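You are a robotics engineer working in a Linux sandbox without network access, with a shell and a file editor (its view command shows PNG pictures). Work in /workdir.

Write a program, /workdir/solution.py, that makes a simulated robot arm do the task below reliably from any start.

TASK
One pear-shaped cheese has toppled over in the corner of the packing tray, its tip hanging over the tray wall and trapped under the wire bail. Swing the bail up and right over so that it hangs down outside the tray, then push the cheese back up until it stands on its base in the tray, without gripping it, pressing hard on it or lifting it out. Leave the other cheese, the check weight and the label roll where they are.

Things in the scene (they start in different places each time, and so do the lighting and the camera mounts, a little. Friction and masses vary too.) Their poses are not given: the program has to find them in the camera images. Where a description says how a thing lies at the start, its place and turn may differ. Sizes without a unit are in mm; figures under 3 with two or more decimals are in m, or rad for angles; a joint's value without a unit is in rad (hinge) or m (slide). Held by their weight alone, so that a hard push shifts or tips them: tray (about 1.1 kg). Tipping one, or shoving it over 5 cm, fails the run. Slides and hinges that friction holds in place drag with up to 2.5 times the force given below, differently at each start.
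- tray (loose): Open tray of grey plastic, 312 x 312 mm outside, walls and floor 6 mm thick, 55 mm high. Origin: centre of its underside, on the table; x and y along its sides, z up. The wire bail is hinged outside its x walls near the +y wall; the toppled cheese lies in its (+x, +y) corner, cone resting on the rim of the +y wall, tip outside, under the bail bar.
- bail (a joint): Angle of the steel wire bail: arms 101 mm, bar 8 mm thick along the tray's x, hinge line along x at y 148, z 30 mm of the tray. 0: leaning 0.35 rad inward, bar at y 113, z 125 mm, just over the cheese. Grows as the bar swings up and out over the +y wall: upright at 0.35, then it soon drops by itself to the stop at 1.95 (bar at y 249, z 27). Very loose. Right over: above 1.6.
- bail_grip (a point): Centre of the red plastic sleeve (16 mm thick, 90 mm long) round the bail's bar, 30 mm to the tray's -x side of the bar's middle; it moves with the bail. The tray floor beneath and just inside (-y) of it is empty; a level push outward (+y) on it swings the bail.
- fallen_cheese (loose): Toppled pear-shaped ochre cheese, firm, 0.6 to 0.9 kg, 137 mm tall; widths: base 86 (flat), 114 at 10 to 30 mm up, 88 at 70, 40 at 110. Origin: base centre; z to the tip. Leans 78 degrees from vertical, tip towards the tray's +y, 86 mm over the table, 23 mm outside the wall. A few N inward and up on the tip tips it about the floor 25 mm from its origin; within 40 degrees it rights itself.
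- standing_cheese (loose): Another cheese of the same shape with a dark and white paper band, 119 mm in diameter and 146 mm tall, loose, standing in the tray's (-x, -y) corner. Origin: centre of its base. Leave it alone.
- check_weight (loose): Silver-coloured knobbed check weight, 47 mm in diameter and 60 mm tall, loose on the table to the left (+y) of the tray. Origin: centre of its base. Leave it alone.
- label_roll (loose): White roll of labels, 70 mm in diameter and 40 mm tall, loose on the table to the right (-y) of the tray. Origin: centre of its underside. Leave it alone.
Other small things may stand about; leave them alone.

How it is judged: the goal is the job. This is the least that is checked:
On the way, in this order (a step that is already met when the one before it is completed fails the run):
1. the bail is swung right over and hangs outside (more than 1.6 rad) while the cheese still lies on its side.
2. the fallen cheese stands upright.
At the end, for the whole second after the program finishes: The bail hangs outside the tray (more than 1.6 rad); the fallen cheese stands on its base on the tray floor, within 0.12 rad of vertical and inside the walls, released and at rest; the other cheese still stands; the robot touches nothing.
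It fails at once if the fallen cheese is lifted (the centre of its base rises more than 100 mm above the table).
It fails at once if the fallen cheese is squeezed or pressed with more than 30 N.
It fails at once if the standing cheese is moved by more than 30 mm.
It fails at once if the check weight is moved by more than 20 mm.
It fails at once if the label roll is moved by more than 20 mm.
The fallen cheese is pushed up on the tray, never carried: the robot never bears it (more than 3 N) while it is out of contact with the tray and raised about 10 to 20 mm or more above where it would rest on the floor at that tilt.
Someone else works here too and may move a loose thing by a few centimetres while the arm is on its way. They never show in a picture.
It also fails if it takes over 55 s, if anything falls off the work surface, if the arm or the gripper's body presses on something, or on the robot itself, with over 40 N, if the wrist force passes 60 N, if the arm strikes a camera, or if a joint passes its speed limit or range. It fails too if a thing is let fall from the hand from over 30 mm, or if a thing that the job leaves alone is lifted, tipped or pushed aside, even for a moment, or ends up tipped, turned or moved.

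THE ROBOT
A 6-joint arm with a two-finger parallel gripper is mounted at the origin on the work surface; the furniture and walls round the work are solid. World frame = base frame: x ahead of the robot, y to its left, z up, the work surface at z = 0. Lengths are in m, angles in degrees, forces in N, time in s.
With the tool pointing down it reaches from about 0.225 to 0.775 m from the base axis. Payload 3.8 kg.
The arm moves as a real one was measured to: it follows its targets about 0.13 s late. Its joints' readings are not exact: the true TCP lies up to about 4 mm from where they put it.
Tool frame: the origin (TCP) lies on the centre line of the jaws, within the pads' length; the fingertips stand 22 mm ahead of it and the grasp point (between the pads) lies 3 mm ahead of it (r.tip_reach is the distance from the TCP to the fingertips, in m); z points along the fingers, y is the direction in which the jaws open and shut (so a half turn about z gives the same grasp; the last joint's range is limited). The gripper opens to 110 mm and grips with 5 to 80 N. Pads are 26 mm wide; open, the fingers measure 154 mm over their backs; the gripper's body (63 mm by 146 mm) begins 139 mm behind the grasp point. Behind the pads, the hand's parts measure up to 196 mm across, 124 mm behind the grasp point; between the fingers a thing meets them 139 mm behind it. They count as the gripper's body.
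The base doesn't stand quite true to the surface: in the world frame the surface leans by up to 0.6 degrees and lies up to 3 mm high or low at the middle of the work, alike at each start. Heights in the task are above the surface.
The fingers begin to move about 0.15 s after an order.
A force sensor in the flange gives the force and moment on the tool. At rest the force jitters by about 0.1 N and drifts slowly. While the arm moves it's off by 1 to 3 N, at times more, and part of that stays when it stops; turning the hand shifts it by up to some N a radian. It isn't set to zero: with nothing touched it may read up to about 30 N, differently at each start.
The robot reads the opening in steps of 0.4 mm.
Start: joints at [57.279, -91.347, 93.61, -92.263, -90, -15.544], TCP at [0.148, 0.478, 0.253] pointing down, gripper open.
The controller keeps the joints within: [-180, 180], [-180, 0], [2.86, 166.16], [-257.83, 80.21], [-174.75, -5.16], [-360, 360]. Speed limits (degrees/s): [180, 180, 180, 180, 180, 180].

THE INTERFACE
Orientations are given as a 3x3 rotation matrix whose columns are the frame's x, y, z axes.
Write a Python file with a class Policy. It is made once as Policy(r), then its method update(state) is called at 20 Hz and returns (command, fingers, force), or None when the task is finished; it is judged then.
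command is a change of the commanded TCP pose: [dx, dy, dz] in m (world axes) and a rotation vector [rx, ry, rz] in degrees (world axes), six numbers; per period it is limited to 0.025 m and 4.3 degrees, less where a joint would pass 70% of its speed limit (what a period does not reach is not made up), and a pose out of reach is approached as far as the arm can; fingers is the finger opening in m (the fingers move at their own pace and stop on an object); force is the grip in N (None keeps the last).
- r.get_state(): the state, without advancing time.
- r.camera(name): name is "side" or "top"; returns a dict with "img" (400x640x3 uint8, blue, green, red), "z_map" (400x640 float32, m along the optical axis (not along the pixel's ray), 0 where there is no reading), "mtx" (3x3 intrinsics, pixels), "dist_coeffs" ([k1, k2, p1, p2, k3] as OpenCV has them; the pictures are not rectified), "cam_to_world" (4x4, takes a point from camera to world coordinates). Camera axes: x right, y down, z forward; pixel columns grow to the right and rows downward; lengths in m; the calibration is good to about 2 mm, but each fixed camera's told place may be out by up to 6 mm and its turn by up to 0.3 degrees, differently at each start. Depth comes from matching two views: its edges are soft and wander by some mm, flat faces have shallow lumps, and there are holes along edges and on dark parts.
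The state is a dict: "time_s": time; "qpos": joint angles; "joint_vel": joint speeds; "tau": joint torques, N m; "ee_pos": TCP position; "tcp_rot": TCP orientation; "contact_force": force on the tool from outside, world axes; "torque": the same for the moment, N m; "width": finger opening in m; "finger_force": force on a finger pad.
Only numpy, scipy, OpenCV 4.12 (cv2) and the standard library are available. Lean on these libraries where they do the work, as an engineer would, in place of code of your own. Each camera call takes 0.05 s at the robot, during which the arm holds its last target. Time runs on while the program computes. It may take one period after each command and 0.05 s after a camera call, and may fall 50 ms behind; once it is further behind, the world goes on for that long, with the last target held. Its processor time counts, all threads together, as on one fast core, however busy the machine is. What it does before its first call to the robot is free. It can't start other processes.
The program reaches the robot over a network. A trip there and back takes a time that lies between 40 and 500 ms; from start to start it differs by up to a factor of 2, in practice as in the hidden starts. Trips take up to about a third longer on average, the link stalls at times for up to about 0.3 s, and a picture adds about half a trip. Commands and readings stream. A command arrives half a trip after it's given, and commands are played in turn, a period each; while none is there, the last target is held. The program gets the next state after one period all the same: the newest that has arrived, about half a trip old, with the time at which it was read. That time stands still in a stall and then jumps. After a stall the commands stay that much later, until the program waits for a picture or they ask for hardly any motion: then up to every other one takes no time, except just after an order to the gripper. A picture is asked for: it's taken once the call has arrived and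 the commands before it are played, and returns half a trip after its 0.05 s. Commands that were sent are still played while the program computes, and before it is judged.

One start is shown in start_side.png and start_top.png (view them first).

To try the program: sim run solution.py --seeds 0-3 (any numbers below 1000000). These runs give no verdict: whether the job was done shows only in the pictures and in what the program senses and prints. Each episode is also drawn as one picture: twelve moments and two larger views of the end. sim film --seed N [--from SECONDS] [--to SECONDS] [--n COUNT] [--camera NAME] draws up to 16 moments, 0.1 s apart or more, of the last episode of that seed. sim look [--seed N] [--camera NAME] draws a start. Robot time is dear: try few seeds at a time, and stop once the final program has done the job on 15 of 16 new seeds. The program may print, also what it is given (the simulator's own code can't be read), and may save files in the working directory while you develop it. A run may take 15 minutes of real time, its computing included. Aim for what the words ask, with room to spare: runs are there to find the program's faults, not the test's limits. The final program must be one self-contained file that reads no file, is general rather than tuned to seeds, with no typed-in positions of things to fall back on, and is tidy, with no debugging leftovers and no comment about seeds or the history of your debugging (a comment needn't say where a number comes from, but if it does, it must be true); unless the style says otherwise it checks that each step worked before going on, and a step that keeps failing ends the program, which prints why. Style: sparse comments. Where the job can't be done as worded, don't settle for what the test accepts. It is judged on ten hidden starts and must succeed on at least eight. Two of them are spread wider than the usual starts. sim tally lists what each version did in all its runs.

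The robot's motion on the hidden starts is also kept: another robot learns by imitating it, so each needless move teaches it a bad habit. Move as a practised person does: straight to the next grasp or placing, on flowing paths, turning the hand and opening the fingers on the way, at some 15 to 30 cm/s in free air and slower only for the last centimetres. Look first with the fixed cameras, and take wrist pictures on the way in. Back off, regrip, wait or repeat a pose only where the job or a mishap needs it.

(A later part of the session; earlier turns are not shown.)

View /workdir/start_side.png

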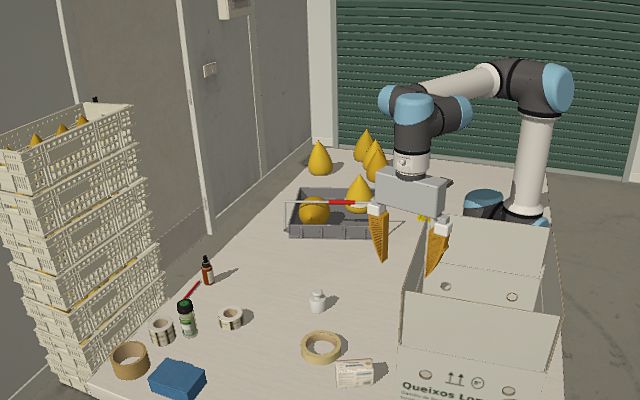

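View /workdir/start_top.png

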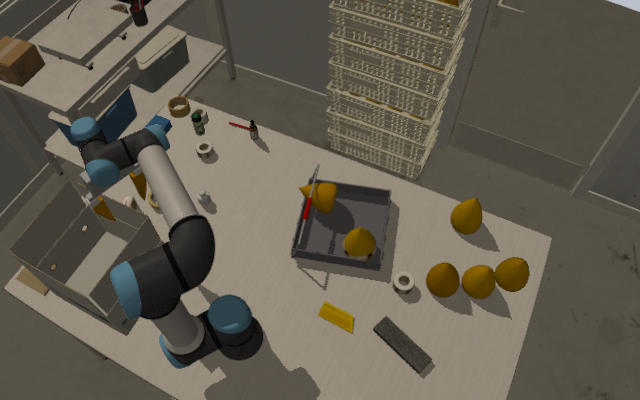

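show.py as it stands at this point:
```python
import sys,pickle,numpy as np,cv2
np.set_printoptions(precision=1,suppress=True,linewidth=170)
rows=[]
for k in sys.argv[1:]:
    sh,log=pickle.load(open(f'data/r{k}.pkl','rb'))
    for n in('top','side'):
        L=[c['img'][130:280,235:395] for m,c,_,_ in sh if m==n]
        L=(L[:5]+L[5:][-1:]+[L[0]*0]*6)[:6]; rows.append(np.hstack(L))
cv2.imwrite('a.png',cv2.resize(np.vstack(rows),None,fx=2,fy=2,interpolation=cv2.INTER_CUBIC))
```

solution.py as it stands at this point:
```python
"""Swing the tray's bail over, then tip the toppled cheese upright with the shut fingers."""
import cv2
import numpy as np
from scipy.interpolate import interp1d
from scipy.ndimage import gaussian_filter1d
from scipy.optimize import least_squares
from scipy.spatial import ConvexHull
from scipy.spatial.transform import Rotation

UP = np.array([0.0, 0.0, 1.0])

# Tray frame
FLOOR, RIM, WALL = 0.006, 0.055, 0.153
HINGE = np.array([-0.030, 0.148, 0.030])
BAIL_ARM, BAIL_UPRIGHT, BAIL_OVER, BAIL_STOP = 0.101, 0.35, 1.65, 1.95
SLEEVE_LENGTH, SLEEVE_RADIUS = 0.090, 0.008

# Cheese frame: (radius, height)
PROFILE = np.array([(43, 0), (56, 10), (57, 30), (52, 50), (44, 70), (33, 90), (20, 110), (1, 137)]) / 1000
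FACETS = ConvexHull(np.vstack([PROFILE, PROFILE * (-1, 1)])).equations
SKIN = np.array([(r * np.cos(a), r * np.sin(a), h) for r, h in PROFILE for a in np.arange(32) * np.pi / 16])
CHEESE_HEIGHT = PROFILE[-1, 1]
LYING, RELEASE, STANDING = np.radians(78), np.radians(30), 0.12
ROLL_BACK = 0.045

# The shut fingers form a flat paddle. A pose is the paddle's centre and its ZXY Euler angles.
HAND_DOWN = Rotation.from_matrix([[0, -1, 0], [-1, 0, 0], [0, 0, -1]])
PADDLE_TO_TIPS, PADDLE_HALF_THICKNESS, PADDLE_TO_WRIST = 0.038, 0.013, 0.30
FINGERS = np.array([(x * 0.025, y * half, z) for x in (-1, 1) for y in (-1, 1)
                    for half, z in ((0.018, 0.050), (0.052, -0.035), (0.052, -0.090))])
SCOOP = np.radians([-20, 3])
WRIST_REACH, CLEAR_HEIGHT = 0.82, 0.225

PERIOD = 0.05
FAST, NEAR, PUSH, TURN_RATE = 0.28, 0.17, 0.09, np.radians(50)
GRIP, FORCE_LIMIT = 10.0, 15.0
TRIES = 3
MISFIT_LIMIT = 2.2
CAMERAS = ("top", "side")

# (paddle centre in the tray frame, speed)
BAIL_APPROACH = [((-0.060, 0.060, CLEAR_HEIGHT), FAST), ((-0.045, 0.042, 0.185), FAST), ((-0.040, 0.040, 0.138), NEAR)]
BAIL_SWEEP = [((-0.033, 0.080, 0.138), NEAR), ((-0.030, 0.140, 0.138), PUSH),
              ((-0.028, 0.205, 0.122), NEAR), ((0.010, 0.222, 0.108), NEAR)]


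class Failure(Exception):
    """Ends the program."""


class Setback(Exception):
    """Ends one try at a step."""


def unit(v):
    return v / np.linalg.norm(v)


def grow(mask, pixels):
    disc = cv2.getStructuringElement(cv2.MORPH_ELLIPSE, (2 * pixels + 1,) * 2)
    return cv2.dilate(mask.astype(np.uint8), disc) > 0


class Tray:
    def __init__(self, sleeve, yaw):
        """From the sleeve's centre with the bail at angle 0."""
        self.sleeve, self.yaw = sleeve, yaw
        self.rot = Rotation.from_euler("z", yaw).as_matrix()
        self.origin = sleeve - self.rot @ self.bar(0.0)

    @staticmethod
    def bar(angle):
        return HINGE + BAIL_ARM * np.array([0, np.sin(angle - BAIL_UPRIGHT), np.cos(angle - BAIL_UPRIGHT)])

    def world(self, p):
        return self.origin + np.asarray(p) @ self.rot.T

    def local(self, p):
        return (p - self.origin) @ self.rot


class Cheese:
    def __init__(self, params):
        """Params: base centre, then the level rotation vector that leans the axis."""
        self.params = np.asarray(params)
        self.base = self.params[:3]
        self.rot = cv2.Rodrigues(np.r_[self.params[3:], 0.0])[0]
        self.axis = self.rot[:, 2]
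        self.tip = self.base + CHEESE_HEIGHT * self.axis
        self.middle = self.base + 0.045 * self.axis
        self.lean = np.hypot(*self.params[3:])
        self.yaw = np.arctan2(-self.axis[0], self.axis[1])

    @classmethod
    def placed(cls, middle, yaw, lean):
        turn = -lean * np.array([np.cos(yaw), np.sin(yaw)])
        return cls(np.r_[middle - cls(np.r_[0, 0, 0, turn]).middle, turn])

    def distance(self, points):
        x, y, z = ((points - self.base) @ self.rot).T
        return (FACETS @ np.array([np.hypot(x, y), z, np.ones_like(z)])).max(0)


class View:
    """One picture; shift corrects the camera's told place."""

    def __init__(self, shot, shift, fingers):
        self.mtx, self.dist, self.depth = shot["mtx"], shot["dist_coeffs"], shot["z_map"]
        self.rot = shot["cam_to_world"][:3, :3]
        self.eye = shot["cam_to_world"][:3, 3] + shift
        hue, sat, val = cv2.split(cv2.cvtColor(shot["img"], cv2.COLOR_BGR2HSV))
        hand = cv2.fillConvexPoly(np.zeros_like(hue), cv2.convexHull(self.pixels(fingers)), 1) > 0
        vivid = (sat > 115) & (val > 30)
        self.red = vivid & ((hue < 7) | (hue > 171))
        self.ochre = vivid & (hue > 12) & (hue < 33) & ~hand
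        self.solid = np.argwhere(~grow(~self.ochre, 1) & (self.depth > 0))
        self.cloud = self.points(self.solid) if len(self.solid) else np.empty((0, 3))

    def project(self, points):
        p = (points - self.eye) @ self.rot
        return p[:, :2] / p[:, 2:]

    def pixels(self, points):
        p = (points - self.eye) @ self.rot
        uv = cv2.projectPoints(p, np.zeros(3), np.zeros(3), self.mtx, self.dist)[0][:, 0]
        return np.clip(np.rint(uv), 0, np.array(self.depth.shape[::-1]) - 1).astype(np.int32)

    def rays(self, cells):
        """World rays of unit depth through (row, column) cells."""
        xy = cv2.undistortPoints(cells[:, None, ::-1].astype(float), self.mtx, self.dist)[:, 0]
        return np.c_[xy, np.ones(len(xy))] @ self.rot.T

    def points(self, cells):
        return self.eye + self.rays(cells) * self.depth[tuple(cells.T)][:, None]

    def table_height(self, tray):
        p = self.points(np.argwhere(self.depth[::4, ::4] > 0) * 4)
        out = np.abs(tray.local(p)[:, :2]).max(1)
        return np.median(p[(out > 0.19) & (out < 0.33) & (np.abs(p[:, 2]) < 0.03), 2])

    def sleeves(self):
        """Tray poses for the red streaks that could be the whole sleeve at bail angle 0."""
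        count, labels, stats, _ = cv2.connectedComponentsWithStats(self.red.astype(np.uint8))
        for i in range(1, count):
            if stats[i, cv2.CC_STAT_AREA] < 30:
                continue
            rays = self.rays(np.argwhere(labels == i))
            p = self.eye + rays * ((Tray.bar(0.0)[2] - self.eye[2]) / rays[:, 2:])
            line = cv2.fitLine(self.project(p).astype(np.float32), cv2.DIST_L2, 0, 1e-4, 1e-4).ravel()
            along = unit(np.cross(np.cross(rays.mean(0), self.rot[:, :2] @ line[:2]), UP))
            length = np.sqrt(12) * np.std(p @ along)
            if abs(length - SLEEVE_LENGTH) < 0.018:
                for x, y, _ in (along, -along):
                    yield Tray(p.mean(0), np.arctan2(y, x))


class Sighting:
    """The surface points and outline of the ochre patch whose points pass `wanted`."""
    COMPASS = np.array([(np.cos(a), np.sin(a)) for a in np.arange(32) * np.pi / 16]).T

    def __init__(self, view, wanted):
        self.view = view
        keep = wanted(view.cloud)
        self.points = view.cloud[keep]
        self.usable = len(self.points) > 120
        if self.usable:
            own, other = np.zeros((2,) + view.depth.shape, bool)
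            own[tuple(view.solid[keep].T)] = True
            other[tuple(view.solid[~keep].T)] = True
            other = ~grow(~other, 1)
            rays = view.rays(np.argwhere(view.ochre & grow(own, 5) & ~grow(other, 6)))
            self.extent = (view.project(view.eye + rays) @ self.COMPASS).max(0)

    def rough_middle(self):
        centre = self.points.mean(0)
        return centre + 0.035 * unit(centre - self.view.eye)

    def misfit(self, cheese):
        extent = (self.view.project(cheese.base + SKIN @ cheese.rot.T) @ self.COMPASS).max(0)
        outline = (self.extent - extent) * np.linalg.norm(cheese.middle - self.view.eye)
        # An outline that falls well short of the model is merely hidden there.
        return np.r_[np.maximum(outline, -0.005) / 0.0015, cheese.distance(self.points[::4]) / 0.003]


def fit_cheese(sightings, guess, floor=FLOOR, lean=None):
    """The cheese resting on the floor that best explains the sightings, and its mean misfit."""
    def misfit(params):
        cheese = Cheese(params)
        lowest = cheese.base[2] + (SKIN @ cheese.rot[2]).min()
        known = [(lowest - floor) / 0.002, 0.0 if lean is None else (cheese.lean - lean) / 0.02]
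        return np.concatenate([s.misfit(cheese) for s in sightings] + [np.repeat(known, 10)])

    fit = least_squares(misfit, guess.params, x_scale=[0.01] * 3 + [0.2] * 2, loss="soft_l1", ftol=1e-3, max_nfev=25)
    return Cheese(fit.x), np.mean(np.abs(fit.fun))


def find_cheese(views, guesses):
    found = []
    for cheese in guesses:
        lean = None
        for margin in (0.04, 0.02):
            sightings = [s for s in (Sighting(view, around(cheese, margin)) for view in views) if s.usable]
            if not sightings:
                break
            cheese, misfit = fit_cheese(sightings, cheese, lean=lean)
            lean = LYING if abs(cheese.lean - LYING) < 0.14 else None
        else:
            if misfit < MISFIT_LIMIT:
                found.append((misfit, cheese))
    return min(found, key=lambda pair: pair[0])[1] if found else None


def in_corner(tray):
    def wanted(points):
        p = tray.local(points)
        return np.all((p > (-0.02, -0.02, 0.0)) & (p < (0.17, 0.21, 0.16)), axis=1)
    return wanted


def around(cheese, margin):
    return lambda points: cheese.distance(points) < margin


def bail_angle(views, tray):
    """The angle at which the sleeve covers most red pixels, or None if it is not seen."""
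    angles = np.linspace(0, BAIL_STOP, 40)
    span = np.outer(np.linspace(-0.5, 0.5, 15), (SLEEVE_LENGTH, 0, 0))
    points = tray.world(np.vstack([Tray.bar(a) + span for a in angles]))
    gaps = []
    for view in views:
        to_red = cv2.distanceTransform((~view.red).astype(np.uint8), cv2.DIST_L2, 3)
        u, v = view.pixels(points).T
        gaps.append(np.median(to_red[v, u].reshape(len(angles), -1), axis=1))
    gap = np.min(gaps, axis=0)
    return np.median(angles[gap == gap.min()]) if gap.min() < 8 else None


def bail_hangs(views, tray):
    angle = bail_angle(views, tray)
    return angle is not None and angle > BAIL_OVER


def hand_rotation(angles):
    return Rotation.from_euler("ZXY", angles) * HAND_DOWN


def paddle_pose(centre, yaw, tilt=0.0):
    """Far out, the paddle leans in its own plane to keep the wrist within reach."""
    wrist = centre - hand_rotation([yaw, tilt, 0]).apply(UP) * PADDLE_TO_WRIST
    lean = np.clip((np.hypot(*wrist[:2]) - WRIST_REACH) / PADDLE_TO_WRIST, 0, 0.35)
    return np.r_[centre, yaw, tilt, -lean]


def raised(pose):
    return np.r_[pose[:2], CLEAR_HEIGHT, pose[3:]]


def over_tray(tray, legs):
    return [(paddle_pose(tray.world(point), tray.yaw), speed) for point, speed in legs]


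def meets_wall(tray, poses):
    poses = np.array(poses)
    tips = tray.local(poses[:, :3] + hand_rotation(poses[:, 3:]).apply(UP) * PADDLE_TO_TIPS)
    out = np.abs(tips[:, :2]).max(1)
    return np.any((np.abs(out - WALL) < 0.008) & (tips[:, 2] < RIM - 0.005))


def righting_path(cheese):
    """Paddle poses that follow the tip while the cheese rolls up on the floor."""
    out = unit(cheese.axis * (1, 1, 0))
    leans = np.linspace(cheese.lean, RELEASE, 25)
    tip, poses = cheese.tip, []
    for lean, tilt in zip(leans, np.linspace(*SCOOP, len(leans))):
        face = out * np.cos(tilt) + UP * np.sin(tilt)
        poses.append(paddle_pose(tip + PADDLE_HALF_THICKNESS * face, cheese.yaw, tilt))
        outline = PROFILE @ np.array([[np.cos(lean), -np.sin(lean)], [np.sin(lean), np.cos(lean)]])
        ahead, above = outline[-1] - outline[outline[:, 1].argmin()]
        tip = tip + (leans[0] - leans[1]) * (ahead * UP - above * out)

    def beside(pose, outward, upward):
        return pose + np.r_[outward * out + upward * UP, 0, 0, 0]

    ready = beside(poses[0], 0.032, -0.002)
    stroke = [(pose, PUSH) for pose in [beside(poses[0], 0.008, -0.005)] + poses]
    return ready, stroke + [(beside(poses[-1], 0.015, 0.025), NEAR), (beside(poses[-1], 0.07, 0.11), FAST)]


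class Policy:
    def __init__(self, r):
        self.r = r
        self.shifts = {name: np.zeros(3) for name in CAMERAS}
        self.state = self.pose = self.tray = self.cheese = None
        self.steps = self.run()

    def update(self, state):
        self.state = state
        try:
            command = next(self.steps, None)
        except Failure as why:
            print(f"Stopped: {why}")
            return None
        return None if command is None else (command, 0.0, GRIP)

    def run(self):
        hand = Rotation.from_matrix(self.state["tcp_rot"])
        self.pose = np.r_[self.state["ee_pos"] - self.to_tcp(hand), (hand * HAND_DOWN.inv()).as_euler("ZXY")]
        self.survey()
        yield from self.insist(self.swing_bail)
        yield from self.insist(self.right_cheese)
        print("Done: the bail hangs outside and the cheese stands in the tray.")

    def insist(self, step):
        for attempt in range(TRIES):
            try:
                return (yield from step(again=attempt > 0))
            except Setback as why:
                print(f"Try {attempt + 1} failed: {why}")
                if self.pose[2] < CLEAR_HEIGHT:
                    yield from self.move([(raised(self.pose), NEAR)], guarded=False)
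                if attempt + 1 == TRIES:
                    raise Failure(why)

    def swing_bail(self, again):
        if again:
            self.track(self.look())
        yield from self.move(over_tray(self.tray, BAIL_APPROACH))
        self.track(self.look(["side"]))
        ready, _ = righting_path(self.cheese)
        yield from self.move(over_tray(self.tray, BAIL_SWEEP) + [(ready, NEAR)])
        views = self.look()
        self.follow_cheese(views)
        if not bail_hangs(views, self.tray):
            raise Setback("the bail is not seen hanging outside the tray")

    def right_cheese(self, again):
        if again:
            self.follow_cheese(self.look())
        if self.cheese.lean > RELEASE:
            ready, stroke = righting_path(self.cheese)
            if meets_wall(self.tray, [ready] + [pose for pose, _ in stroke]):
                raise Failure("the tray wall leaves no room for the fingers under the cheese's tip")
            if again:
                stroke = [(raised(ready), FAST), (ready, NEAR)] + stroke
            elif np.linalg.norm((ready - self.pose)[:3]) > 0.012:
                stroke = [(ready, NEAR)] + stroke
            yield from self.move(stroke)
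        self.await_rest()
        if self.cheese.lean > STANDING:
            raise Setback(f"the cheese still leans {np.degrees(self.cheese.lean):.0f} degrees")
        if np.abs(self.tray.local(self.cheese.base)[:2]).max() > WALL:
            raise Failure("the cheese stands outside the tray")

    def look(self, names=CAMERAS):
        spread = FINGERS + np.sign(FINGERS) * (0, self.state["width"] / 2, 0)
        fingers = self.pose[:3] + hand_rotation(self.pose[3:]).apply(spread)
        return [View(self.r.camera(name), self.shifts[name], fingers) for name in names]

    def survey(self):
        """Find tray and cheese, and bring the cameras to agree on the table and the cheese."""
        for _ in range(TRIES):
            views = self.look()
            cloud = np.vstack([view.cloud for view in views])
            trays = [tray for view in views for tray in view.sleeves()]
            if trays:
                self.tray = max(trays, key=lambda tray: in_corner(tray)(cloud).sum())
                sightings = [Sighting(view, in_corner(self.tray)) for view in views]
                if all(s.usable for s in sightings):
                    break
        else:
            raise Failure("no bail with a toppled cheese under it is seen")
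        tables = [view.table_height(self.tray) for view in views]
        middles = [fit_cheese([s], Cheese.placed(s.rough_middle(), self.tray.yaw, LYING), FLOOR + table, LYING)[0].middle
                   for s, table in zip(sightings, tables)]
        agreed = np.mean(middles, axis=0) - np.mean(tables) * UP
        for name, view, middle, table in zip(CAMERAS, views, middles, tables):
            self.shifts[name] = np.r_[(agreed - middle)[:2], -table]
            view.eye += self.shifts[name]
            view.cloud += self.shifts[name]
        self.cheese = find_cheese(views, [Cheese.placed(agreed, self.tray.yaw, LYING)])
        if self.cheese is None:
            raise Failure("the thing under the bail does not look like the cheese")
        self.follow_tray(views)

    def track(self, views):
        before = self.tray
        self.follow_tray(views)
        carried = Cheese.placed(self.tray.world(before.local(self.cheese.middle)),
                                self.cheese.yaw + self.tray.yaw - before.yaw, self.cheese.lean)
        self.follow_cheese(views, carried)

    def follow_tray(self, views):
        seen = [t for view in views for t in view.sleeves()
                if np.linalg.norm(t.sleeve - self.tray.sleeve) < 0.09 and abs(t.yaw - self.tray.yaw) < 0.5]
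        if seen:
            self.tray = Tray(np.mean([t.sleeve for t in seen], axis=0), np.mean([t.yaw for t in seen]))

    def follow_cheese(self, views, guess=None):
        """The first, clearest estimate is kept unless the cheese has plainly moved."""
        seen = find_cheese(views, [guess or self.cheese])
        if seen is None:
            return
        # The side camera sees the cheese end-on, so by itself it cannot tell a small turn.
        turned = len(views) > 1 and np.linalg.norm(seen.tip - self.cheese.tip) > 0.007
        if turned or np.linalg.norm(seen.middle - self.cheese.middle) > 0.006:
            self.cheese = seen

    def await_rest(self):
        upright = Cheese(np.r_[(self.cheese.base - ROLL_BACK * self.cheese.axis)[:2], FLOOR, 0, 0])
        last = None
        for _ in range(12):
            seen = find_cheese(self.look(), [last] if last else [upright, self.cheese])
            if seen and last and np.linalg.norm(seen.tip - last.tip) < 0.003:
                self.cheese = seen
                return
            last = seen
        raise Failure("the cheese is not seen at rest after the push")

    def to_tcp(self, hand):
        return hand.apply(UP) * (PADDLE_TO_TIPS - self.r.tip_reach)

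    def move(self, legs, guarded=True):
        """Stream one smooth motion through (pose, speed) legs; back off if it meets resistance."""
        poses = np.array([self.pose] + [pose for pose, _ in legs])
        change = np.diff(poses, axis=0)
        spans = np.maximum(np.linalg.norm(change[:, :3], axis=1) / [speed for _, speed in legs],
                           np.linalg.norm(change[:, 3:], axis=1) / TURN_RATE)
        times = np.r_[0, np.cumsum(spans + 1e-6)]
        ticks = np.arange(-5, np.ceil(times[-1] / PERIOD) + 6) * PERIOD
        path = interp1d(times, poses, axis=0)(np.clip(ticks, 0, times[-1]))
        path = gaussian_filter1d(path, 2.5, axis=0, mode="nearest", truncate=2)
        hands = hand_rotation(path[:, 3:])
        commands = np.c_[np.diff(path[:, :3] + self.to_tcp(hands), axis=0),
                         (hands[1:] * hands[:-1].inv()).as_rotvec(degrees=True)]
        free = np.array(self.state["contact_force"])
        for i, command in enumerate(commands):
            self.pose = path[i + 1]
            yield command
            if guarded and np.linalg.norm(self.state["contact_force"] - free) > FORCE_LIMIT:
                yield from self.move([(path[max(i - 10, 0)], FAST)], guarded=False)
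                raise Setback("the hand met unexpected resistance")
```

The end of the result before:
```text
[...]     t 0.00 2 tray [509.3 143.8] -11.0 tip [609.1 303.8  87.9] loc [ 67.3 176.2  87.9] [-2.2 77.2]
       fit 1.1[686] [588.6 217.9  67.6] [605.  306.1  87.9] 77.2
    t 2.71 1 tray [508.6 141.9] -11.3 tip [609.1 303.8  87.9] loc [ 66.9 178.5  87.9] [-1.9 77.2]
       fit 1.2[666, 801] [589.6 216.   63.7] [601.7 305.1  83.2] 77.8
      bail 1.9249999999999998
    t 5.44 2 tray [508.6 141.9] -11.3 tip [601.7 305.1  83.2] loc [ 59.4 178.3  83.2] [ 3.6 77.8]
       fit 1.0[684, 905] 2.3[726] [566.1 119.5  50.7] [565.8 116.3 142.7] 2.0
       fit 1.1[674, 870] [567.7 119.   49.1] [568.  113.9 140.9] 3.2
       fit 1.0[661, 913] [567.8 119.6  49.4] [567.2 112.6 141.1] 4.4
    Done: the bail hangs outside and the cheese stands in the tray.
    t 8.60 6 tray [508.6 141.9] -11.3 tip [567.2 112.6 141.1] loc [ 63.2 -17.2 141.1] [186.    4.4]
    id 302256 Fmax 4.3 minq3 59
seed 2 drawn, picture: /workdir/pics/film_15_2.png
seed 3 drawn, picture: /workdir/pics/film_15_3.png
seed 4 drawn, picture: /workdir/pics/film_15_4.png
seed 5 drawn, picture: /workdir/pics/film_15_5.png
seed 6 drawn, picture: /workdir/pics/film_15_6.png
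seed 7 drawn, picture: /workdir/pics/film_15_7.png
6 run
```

```bash
cd /workdir; cat > show.py <<'E'
import sys,pickle,numpy as np,cv2
T=[]
for k in sys.argv[1:]:
    sh,log=pickle.load(open(f'data/r{k}.pkl','rb'))
    T.append(np.hstack([sh[i][1]['img'][135:305,215:395] for i in (1,4,-1)]))
if len(T)%2:T.append(T[0]*0)
cv2.imwrite('a.png',cv2.resize(np.hstack([np.vstack(T[::2]),np.vstack(T[1::2])]),None,fx=1.8,fy=1.8,interpolation=cv2.INTER_CUBIC))
E
python3 show.py 317237 301997 301386 326904 319122 302256; sim film --seed 4 --from 6.5 --to 8.7 --n 12 --camera side
```

View /workdir/a.png

```text
picture: /workdir/pics/part_0_4.png
```

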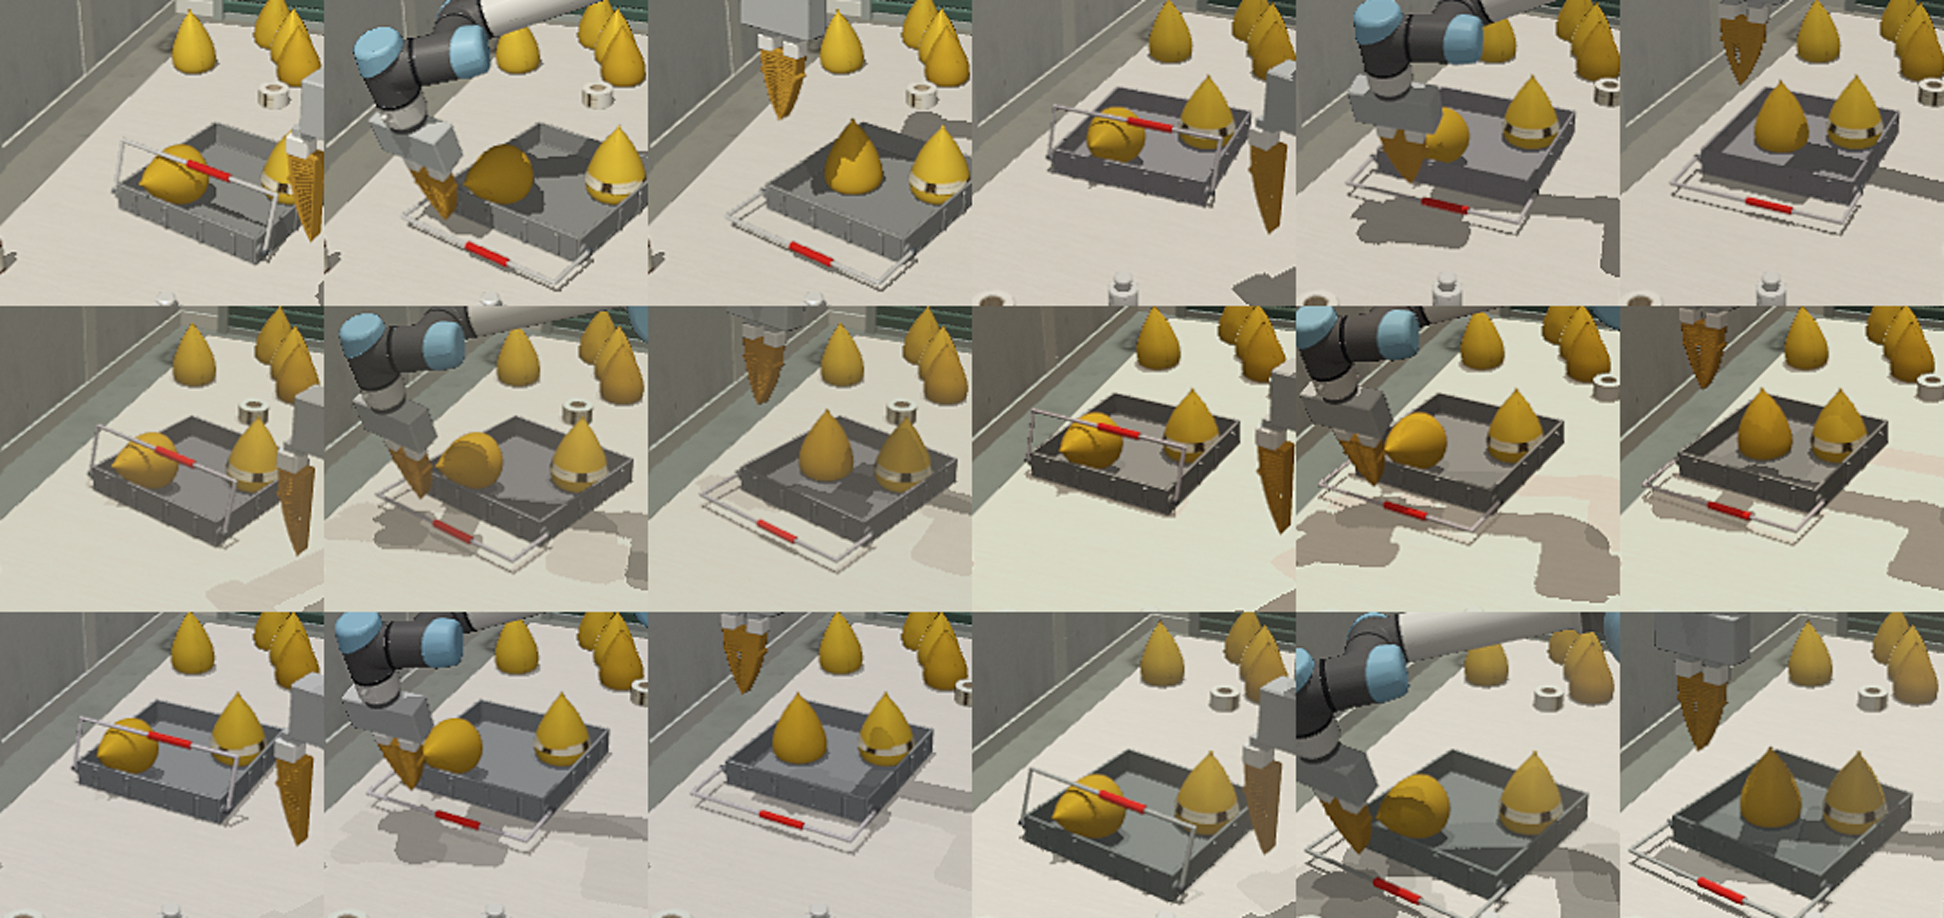

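```bash
cd /workdir; python3 - <<'E'
s=open('solution.py').read()
i=s.index("def bail_angle"); j=s.index("def hand_rotation")
s=s[:i]+'''def bail_angle(view, tray):
    """The angle that puts the sleeve nearest to red pixels, or None if it is not seen."""
    angles = np.linspace(0, BAIL_STOP, 40)
    span = np.outer(np.linspace(-0.5, 0.5, 15), (SLEEVE_LENGTH, 0, 0))
    u, v = view.pixels(tray.world(np.vstack([Tray.bar(a) + span for a in angles]))).T
    to_red = cv2.distanceTransform((~view.red).astype(np.uint8), cv2.DIST_L2, 3)
    gap = np.median(to_red[v, u].reshape(len(angles), -1), axis=1)
    return np.median(angles[gap == gap.min()]) if gap.min() < 8 else None


'''+s[j:]
s=s.replace('''        views = self.look()
        self.follow_cheese(views)
        if not bail_hangs(views, self.tray):
''','''        top, side = self.look()
        self.follow_cheese([top, side])
        angle = bail_angle(side, self.tray)
        if angle is None or angle < BAIL_OVER:
''')
s=s.replace("MISFIT_LIMIT = 2.2","MISFIT_LIMIT = 2.0").replace("last.tip) < 0.003","last.tip) < 0.005").replace("LYING) < 0.14","LYING) < 0.2")
open('solution.py','w').write(s)
E
cat > inj.py <<'E'

_cam=_R.camera
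def cam(s,n):
    c=_cam(s,n)
    if len(s.p.shots)<=NF:
        T=np.eye(4);T[:3,:3]=Rotation.from_euler('z',D[2],degrees=True).as_matrix();o=np.array([.55,.05,0]);T[:3,3]=o-T[:3,:3]@o+[D[0],D[1],0]
        c=dict(c);c['cam_to_world']=T@c['cam_to_world']
    return c
_R.camera=cam
_mv=_P.move
def mv(s,legs,guarded=True):
    s.k=getattr(s,'k',0)+1
    if s.k==MK: legs=[(p+np.r_[s.tray.rot@MD,0,0,0],v) for p,v in legs]
    return _mv(s,legs,guarded)
_P.move=mv
E
t(){ echo "=== $2"; (cat solution.py dbg_tail.py inj.py; echo "NF=0;MK=0;$2") > dbg.py; sim run dbg.py --seeds $1 | grep -v -e drawn -e printed -e '^1 run'; }
t 10 "NF=2;D=(.02,.035,6)"; t 11 "NF=2;D=(.035,-.025,-6)"; t 12 "NF=3;D=(-.03,.02,0)"; t 13 "WRIST_REACH=.6"; t 14 "MK=3;MD=(0,.09,.04)"; t 15 "MK=2;MD=(0,0,.09)"
```

```text
=== NF=2;D=(.02,.035,6)
seed 10: ran (11.37 s)
  peaks (forces smoothed over 0.04 s; joint_speed as a share of its limit): {'wrist_N': 2.75, 'joint_speed': 0.26}
       fit 1.2[633, 253] [608.5  -7.4  66.5] [619.9  81.8  85.7] 78.0
    t 0.00 2 tray [524.5 -85.3] -8.7 tip [619.9  81.8  85.7] loc [ 69.2 179.6  85.7] [ 1.3 78. ]
       fit 1.5[207] [578.3 -49.3  67.5] [597.1  38.8  86.4] 78.1
    t 3.41 1 tray [ 483.2 -113.8] -16.0 tip [597.1  38.8  86.4] loc [ 67.5 178.1  86.4] [ 3.9 78.1]
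       fit 1.2[709, 460] [579.  -45.7  65. ] [603.2  41.   83.9] 78.2
      bail 1.9249999999999998
    t 6.08 2 tray [ 483.2 -113.8] -16.0 tip [603.2  41.   83.9] loc [ 72.8 181.9  83.9] [ 0.4 78.2]
       fit 1.2[694, 600] 2.0[694, 600] [ 551.3 -143.8   50.4] [ 551.  -143.9  142.4] 0.2
       fit 1.2[691, 600] [ 551.6 -143.8   49.2] [ 551.2 -145.2  141.1] 0.9
    Done: the bail hangs outside and the cheese stands in the tray.
    t 9.30 4 tray [ 483.2 -113.8] -16.0 tip [ 551.2 -145.2  141.1] loc [ 74.  -11.5 141.1] [179.2   0.9]
    id 314284 Fmax 4.7 minq3 82
=== NF=2;D=(.035,-.025,-6)
seed 11: ran (10.98 s)
  peaks (forces smoothed over 0.04 s; joint_speed as a share of its limit): {'wrist_N': 1.68, 'joint_speed': 0.23}
       fit 1.1[690, 509] [620.1 -46.3  68.8] [662.9  32.7  88.5] 77.6
    t 0.00 2 tray [538.  -93.6] -25.1 tip [662.9  32.7  88.5] loc [ 59.5 167.4  88.5] [-3.3 77.6]
       fit 1.3[518] [594.6 -15.9  69.2] [626.8  68.1  88.8] 77.7
    t 3.39 1 tray [519.2 -76.2] -18.5 tip [626.8  68.1  88.8] loc [ 56.1 171.   88.8] [-2.4 77.7]
       fit 1.1[712, 640] [592.3 -19.7  68.1] [623.5  64.6  87.8] 77.6
      bail 1.9
    t 6.11 2 tray [519.2 -76.2] -18.5 tip [626.8  68.1  88.8] loc [ 56.1 171.   88.8] [-2.4 77.7]
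       fit 1.2[706, 683] 2.3[151, 549] [ 562.8 -112.2   50. ] [ 562.  -115.4  141.9] 2.0
       fit 1.2[713, 669] [ 562.2 -112.1   50.8] [ 561.  -115.4  142.8] 2.2
    Done: the bail hangs outside and the cheese stands in the tray.
    t 9.12 4 tray [519.2 -76.2] -18.5 tip [ 561.  -115.4  142.8] loc [ 52.1 -23.8 142.8] [177.9   2.2]
    id 326046 Fmax 4.7 minq3 77
=== NF=3;D=(-.03,.02,0)
seed 12: ran (7.45 s)
  peaks (forces smoothed over 0.04 s; joint_speed as a share of its limit): {'wrist_N': 1.73, 'joint_speed': 0.32}
       fit 1.3[599, 640] [640.4 125.8  66.8] [670.  210.8  85.4] 78.3
    t 0.00 2 tray [558.3  59.9] -13.4 tip [670.  210.8  85.4] loc [ 73.9 172.7  85.4] [-5.9 78.3]
       fit 1.2[592] [642.  127.1  66.2] [667.7 213.2  86. ] 77.6
    t 3.00 1 tray [559.   61.5] -13.6 tip [670.  210.8  85.4] loc [ 72.6 171.3  85.4] [-5.6 78.3]
       fit 1.3[611, 721] [671.5 105.8  64.2] [699.  191.7  82.3] 78.7
      bail 1.7999999999999998
    Stopped: the tray wall leaves no room for the fingers under the cheese's tip
    t 5.84 2 tray [559.   61.5] -13.6 tip [699.  191.7  82.3] loc [105.3 159.6  82.3] [-4.1 78.7]
    id 322308 Fmax 4.5 minq3 56
=== WRIST_REACH=.6
seed 13: ran (11.17 s)
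  peaks (forces smoothed over 0.04 s; joint_speed as a share of its limit): {'wrist_N': 2.64, 'joint_speed': 0.22}
       fit 1.2[630, 670] [666.   91.4  64.1] [696.7 175.9  83.8] 77.6
    t 0.00 2 tray [567.3  35.7] -19.0 tip [696.7 175.9  83.8] loc [ 76.8 174.6  83.8] [-1.  77.6]
       fit 1.2[671] [667.2  92.3  66. ] [696.  177.2  86.4] 77.2
    t 3.11 1 tray [570.3  36.5] -18.7 tip [696.7 175.9  83.8] loc [ 75.  172.6  83.8] [-1.2 77.6]
       fit 1.2[662, 746] [665.9  91.4  65. ] [695.8 176.4  84. ] 78.1
      bail 1.9
    t 5.78 2 tray [570.3  36.5] -18.7 tip [696.7 175.9  83.8] loc [ 75.  172.6  83.8] [-1.2 77.6]
       fit 1.1[659, 773] 2.3[598] [629.6  -1.9  48.9] [630.1  -2.4 140.9] 0.4
       fit 1.4[664, 757] [628.5  -3.1  49. ] [628.3  -8.9 140.8] 3.6
       fit 1.2[663, 770] [629.5  -2.8  48.7] [628.9  -8.6 140.5] 3.6
    Done: the bail hangs outside and the cheese stands in the tray.
    t 8.82 6 tray [570.3  36.5] -18.7 tip [628.9  -8.6 140.5] loc [ 70.  -23.9 140.5] [193.    3.6]
    id 303187 Fmax 5.6 minq3 76
=== MK=3;MD=(0,.09,.04)
seed 14: ran (16.42 s)
  peaks (forces smoothed over 0.04 s; joint_speed as a share of its limit): {'wrist_N': 2.37, 'joint_speed': 0.31}
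       fit 1.2[594, 465] [619.9 -49.1  65.2] [600.3  38.6  85.2] 77.4
    t 0.00 2 tray [ 561.7 -152.5] 11.1 tip [600.3  38.6  85.2] loc [ 74.5 180.1  85.2] [ 1.5 77.4]
       fit 1.0[481] [618.6 -45.6  67.3] [595.3  41.3  86.8] 77.7
    t 3.63 1 tray [ 559.5 -151.2] 9.1 tip [600.3  38.6  85.2] loc [ 70.3 180.9  85.2] [ 3.5 77.4]
       fit 1.1[686] [620.2 -49.6  65.9] [606.4  39.5  84.3] 78.4
      bail 1.9249999999999998
    t 6.27 2 tray [ 559.5 -151.2] 9.1 tip [600.3  38.6  85.2] loc [ 70.3 180.9  85.2] [ 3.5 77.4]
       fit 1.2[684, 479] 1.2[685, 541] [620.6 -47.9  64.9] [601.4  39.8  84.9] 77.5
       fit 1.2[686, 556] [621.  -48.9  64.6] [602.9  38.7  86.1] 76.5
    Try 1 failed: the cheese still leans 76 degrees
       fit 1.2[692, 534] [620.3 -48.8  65. ] [598.9  38.5  84.7] 77.6
    t 9.82 6 tray [ 559.5 -151.2] 9.1 tip [602.9  38.7  86.1] loc [ 72.9 180.6  86.1] [ 2.5 76.5]
       fit 1.2[702, 641] 2.5[260, 548] [ 641.5 -145.4   46.9] [ 641.5 -145.4  138.9] 0.1
       fit 1.2[704, 637] [ 642.3 -147.5   46.1] [ 643.2 -147.8  138.1] 0.6
    Done: the bail hangs outside and the cheese stands in the tray.
    t 14.58 4 tray [ 559.5 -151.2] 9.1 tip [ 643.2 -147.8  138.1] loc [ 83.2  -9.9 138.1] [-114.9    0.6]
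    id 327218 Fmax 4.7 minq3 74
=== MK=2;MD=(0,0,.09)
seed 15: ran (18.08 s)
  peaks (forces smoothed over 0.04 s; joint_speed as a share of its limit): {'wrist_N': 1.82, 'joint_speed': 0.4}
       fit 1.4[544, 613] [677.4  86.4  64.4] [690.6 175.4  83.9] 77.8
    t 0.00 2 tray [592.    5.2] -7.1 tip [690.6 175.4  83.9] loc [ 76.8 181.   83.9] [-1.4 77.8]
       fit 1.0[615] [676.   86.2  67.4] [692.3 174.6  86.8] 77.8
    t 3.32 1 tray [594.    7.3] -6.7 tip [690.6 175.4  83.9] loc [ 76.5 178.2  83.9] [-1.8 77.8]
       fit 1.5[579, 606] [677.1  86.   65.2] [688.9 175.   85.4] 77.3
      bail 0.09999999999999999
    Try 1 failed: the bail is not seen hanging outside the tray
    t 6.37 2 tray [594.    7.3] -6.7 tip [690.6 175.4  83.9] loc [ 76.5 178.2  83.9] [-1.8 77.8]
       fit 1.4[559, 630] [678.1  86.5  65. ] [688.8 175.7  85. ] 77.4
    t 7.83 2 tray [591.9   5.5] -7.1 tip [690.6 175.4  83.9] loc [ 77.  180.7  83.9] [-1.4 77.8]
       fit 1.1[600] [677.3  87.7  68.2] [690.2 176.6  88.1] 77.5
    t 9.93 1 tray [594.    7.3] -6.7 tip [690.6 175.4  83.9] loc [ 76.5 178.2  83.9] [-1.8 77.8]
       fit 1.3[613, 661] [676.8  86.4  64.9] [679.6 176.3  84.6] 77.6
      bail 1.9249999999999998
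    t 12.68 2 tray [594.    7.3] -6.7 tip [679.6 176.3  84.6] loc [ 65.5 177.8  84.6] [ 4.9 77.6]
       fit 1.1[642, 758] 2.3[599] [662.3 -15.7  49.8] [662.8 -15.9 141.8] 0.4
       fit 1.3[642, 727] [662.8 -15.9  50.5] [661.4 -18.6 142.5] 1.9
    Done: the bail hangs outside and the cheese stands in the tray.
    t 16.02 4 tray [594.    7.3] -6.7 tip [661.4 -18.6 142.5] loc [ 70.  -17.9 142.5] [158.8   1.9]
    id 323457 Fmax 4.5 minq3 42
```

```bash
cd /workdir; cat > v3.py <<'E'
import pickle,cv2,numpy as np,glob
R=[]
for k in (314284,326046,327218):
    sh,_=pickle.load(open(f'data/r{k}.pkl','rb'));c=sh[1][1]
    im=c['img'][150:260,270:400];h=cv2.cvtColor(im,cv2.COLOR_BGR2HSV)
    m=im.copy();m[(h[...,1]>115)&(h[...,0]>12)&(h[...,0]<33)]=(0,255,0);m[c['z_map'][150:260,270:400]==0]//=3
    R.append(np.hstack([im,cv2.applyColorMap(h[...,1],cv2.COLORMAP_TURBO),m]))
cv2.imwrite('a.png',cv2.resize(np.vstack(R),None,fx=4,fy=4,interpolation=0))
E
python3 v3.py
```

View /workdir/a.png

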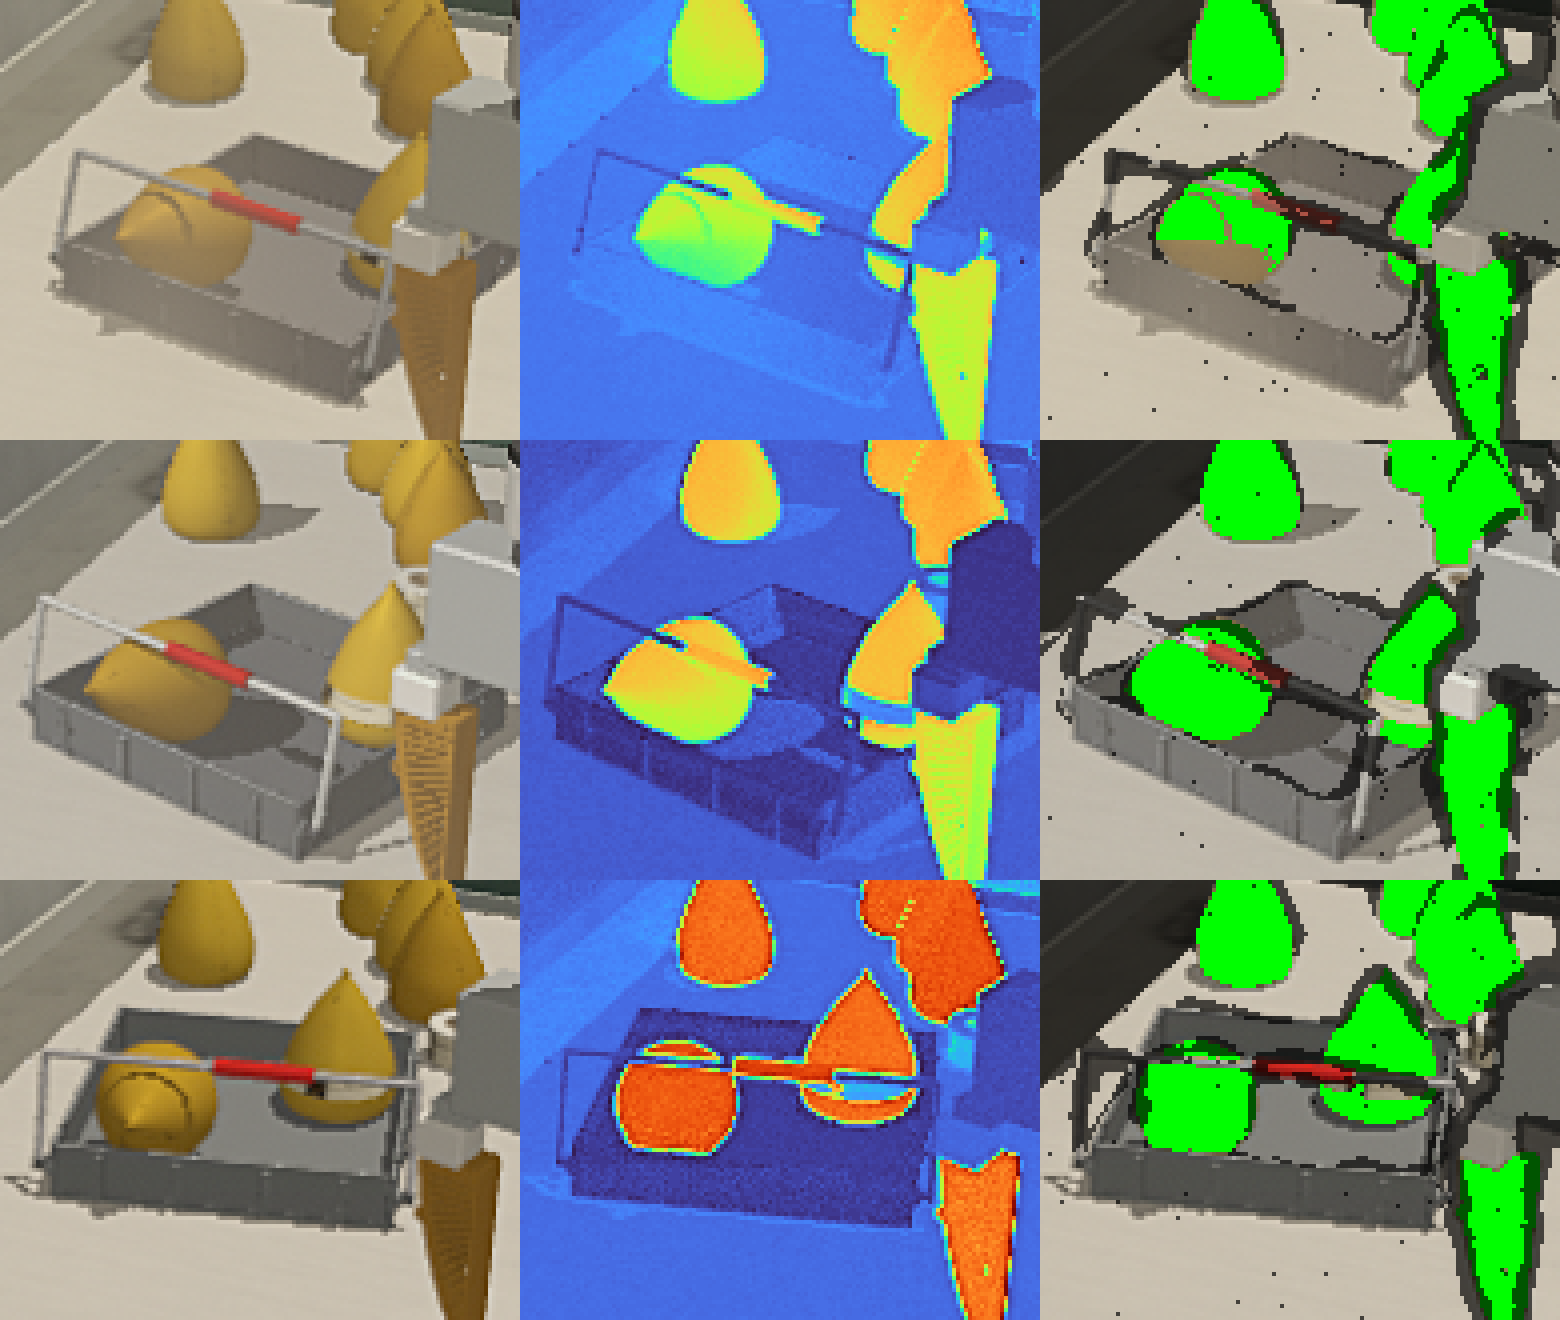

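```bash
cd /workdir; python3 - <<'E'
s=open('solution.py').read()
def rep(a,b):
    global s
    assert s.count(a)==1,a; s=s.replace(a,b)
rep("        vivid = (sat > 115) & (val > 30)\n","""        # Glare washes colours out, so saturation is judged against the strongest nearby.
        strongest = cv2.dilate(cv2.blur(sat, (3, 3)), np.ones((41, 41), np.uint8))
        vivid = (sat > np.clip(strongest // 2, int(np.median(sat[::8, ::8])) + 35, 120)) & (val > 30)
""")
rep("(-0.02, -0.02, 0.0)","(-0.02, -0.02, 0.02)")
rep("if all(s.usable for s in sightings):","if any(s.usable for s in sightings):")
i=s.index("        tables = ["); j=s.index("        self.cheese = find_cheese(views, [Cheese.placed(agreed")
s=s[:i]+'''        middles = {}
        for name, view, seen in zip(CAMERAS, views, sightings):
            table = view.table_height(self.tray)
            self.shifts[name][2] = -table
            if seen.usable:
                guess = Cheese.placed(seen.rough_middle(), self.tray.yaw, LYING)
                middles[name] = fit_cheese([seen], guess, FLOOR + table, LYING)[0].middle - table * UP
        agreed = np.mean(list(middles.values()), axis=0)
        for name, view in zip(CAMERAS, views):
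            self.shifts[name][:2] = (agreed - middles.get(name, agreed))[:2]
            view.eye += self.shifts[name]
            view.cloud += self.shifts[name]
'''+s[j:]
rep('''        # The side camera sees the cheese end-on, so by itself it cannot tell a small turn.
''','''        # The side camera may see the cheese end-on, so by itself it cannot tell a turn.
''')
rep("self.cheese.tip) > 0.007","self.cheese.tip) > 0.015")
rep('''        self.follow_cheese([top, side])
''','''        before = self.cheese
        self.follow_cheese([top, side])
        if abs(self.cheese.lean - LYING) < 0.1:
            # It still lies on the rim, so the wall has gone wherever it has.
            self.tray = Tray(self.tray.sleeve + (self.cheese.middle - before.middle) * (1, 1, 0), self.tray.yaw)
''')
open('solution.py','w').write(s)
E
cat > replay.py <<'E'
import glob,pickle,numpy as np,cv2,solution as S
np.set_printoptions(precision=0,suppress=True,linewidth=200)
Y,X=np.mgrid[:400,:640]
class R:
    tip_reach=.022
    def __init__(s,sh,a,cam): s.sh=sh;s.a=a;s.cam=cam
    def camera(s,n):
        c=dict(s.sh[n=='side'][1])
        if n==s.cam:
            w=(s.a*np.exp(-((X-310)**2+(Y-200)**2)/2/60**2))[...,None]
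            c['img']=(c['img']*(1-w)+w*np.array([205,225,245])).astype('u1') if s.a>0 else (c['img']*.6).astype('u1')
        return c
for f in sorted(glob.glob('data/r*.pkl')):
    sh,log=pickle.load(open(f,'rb'));o=[];ref=0
    for a,cam in((0,''),(.2,'side'),(.35,'side'),(.25,'top'),(.4,'top'),(-1,'top')):
        p=S.Policy(R(sh,a,cam))
        if p.update(log[0]) is None: o.append('FAIL');continue
        v=np.r_[p.cheese.tip[:2],p.tray.sleeve[:2]]*1e3;o.append(v-ref)
        if not cam: ref=v
    print(f[6:12],*o)
E
python3 replay.py
```

```text
301386 [650. 127. 534. 100.] [-0. -0.  0. -0.] [-0. -0.  0. -0.] [ 0. -0. -0.  0.] [ 2. -0. -0.  0.] [-0.  1. -0. -0.]
301997 [627. 140. 542.  69.] [ 0.  0.  0. -0.] [-0. -0.  0.  0.] [-1. -0. -1.  0.] [ 1.  0. -1.  0.] [-0.  0. -0.  0.]
302256 [610. 304. 501. 261.] [-0.  0. -0. -0.] [-0.  0. -0. -0.] [ 0. -0.  0.  0.] [ 0. -0.  0.  0.] [-1. -1.  0.  0.]
303187 [694. 177. 576. 153.] [ 0. -0.  0. -0.] [ 1. -0. -0. -0.] [ 2. -1. -0.  0.] [ 2. -1.  0. -0.] [-0. -0.  0. -0.]
303336 [624. 203. 495. 178.] [ 0. -0. -0. -0.] [-0. -0. -0. -0.] [0. 0. 0. 0.] [ 0.  0. -0.  0.] [ 0.  0. -0.  0.]
303569 [627. 302. 551. 220.] [ 0. -1.  0.  0.] [ 0. -1.  0.  0.] [-0.  0.  1.  0.] [-0.  0.  1.  0.] [-0.  0.  0.  0.]
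314284 [605.  38. 486.   3.] [-0.  0.  1. -1.] [-2.  1. -0. -2.] [-1.  1.  0.  0.] [-0.  2.  0.  0.] [0. 0. 0. 0.]
317237 [579. 202. 459. 173.] [-2.  1.  0. -0.] [-2.  1.  0. -0.] [-0.  1.  0.  0.] [-0.  1.  1.  0.] [-0.  0. -0.  0.]
319122 [674. 131. 550.  77.] [-0.  0.  0. -0.] [-0.  0. -0. -0.] [-1.  1. -1.  0.] [-0.  1. -0.  0.] [ 0. -0.  0.  0.]
322308 [699. 191. 586. 157.] [ 2. -0. -0. -0.] [ 1. -1. -0. -0.] [-1.  1. -0.  0.] [-0.  0.  0.  0.] [ 1.  0. -0. -0.]
323457 [691. 175. 576. 122.] [ 0.  0.  0. -0.] [-0.  0. -0. -0.] [ 0. -1. -0.  0.] [ 0. -1. -0.  1.] [1. 0. 0. 0.]
326046 [626.  67. 524.  44.] [ 1. -1. -0. -0.] [ 0. -0.  0. -0.] [ 0. -0. -0.  0.] [ 0.  0. -0.  0.] [ 0. -0. -0.  0.]
326904 [694. 132. 598.  78.] [ 0. -0. -0. -0.] [ 0. -0.  0. -0.] [ 3. -1.  0. -0.] [ 3. -0.  0.  0.] [-1.  1.  0.  0.]
327218 [599.  39. 511. -47.] [-0.  0.  0.  0.] [-0. -0.  0. -0.] [-1. -1.  0.  0.] [-1.  0.  0.  0.] [ 0. -0. -0. -0.]
```

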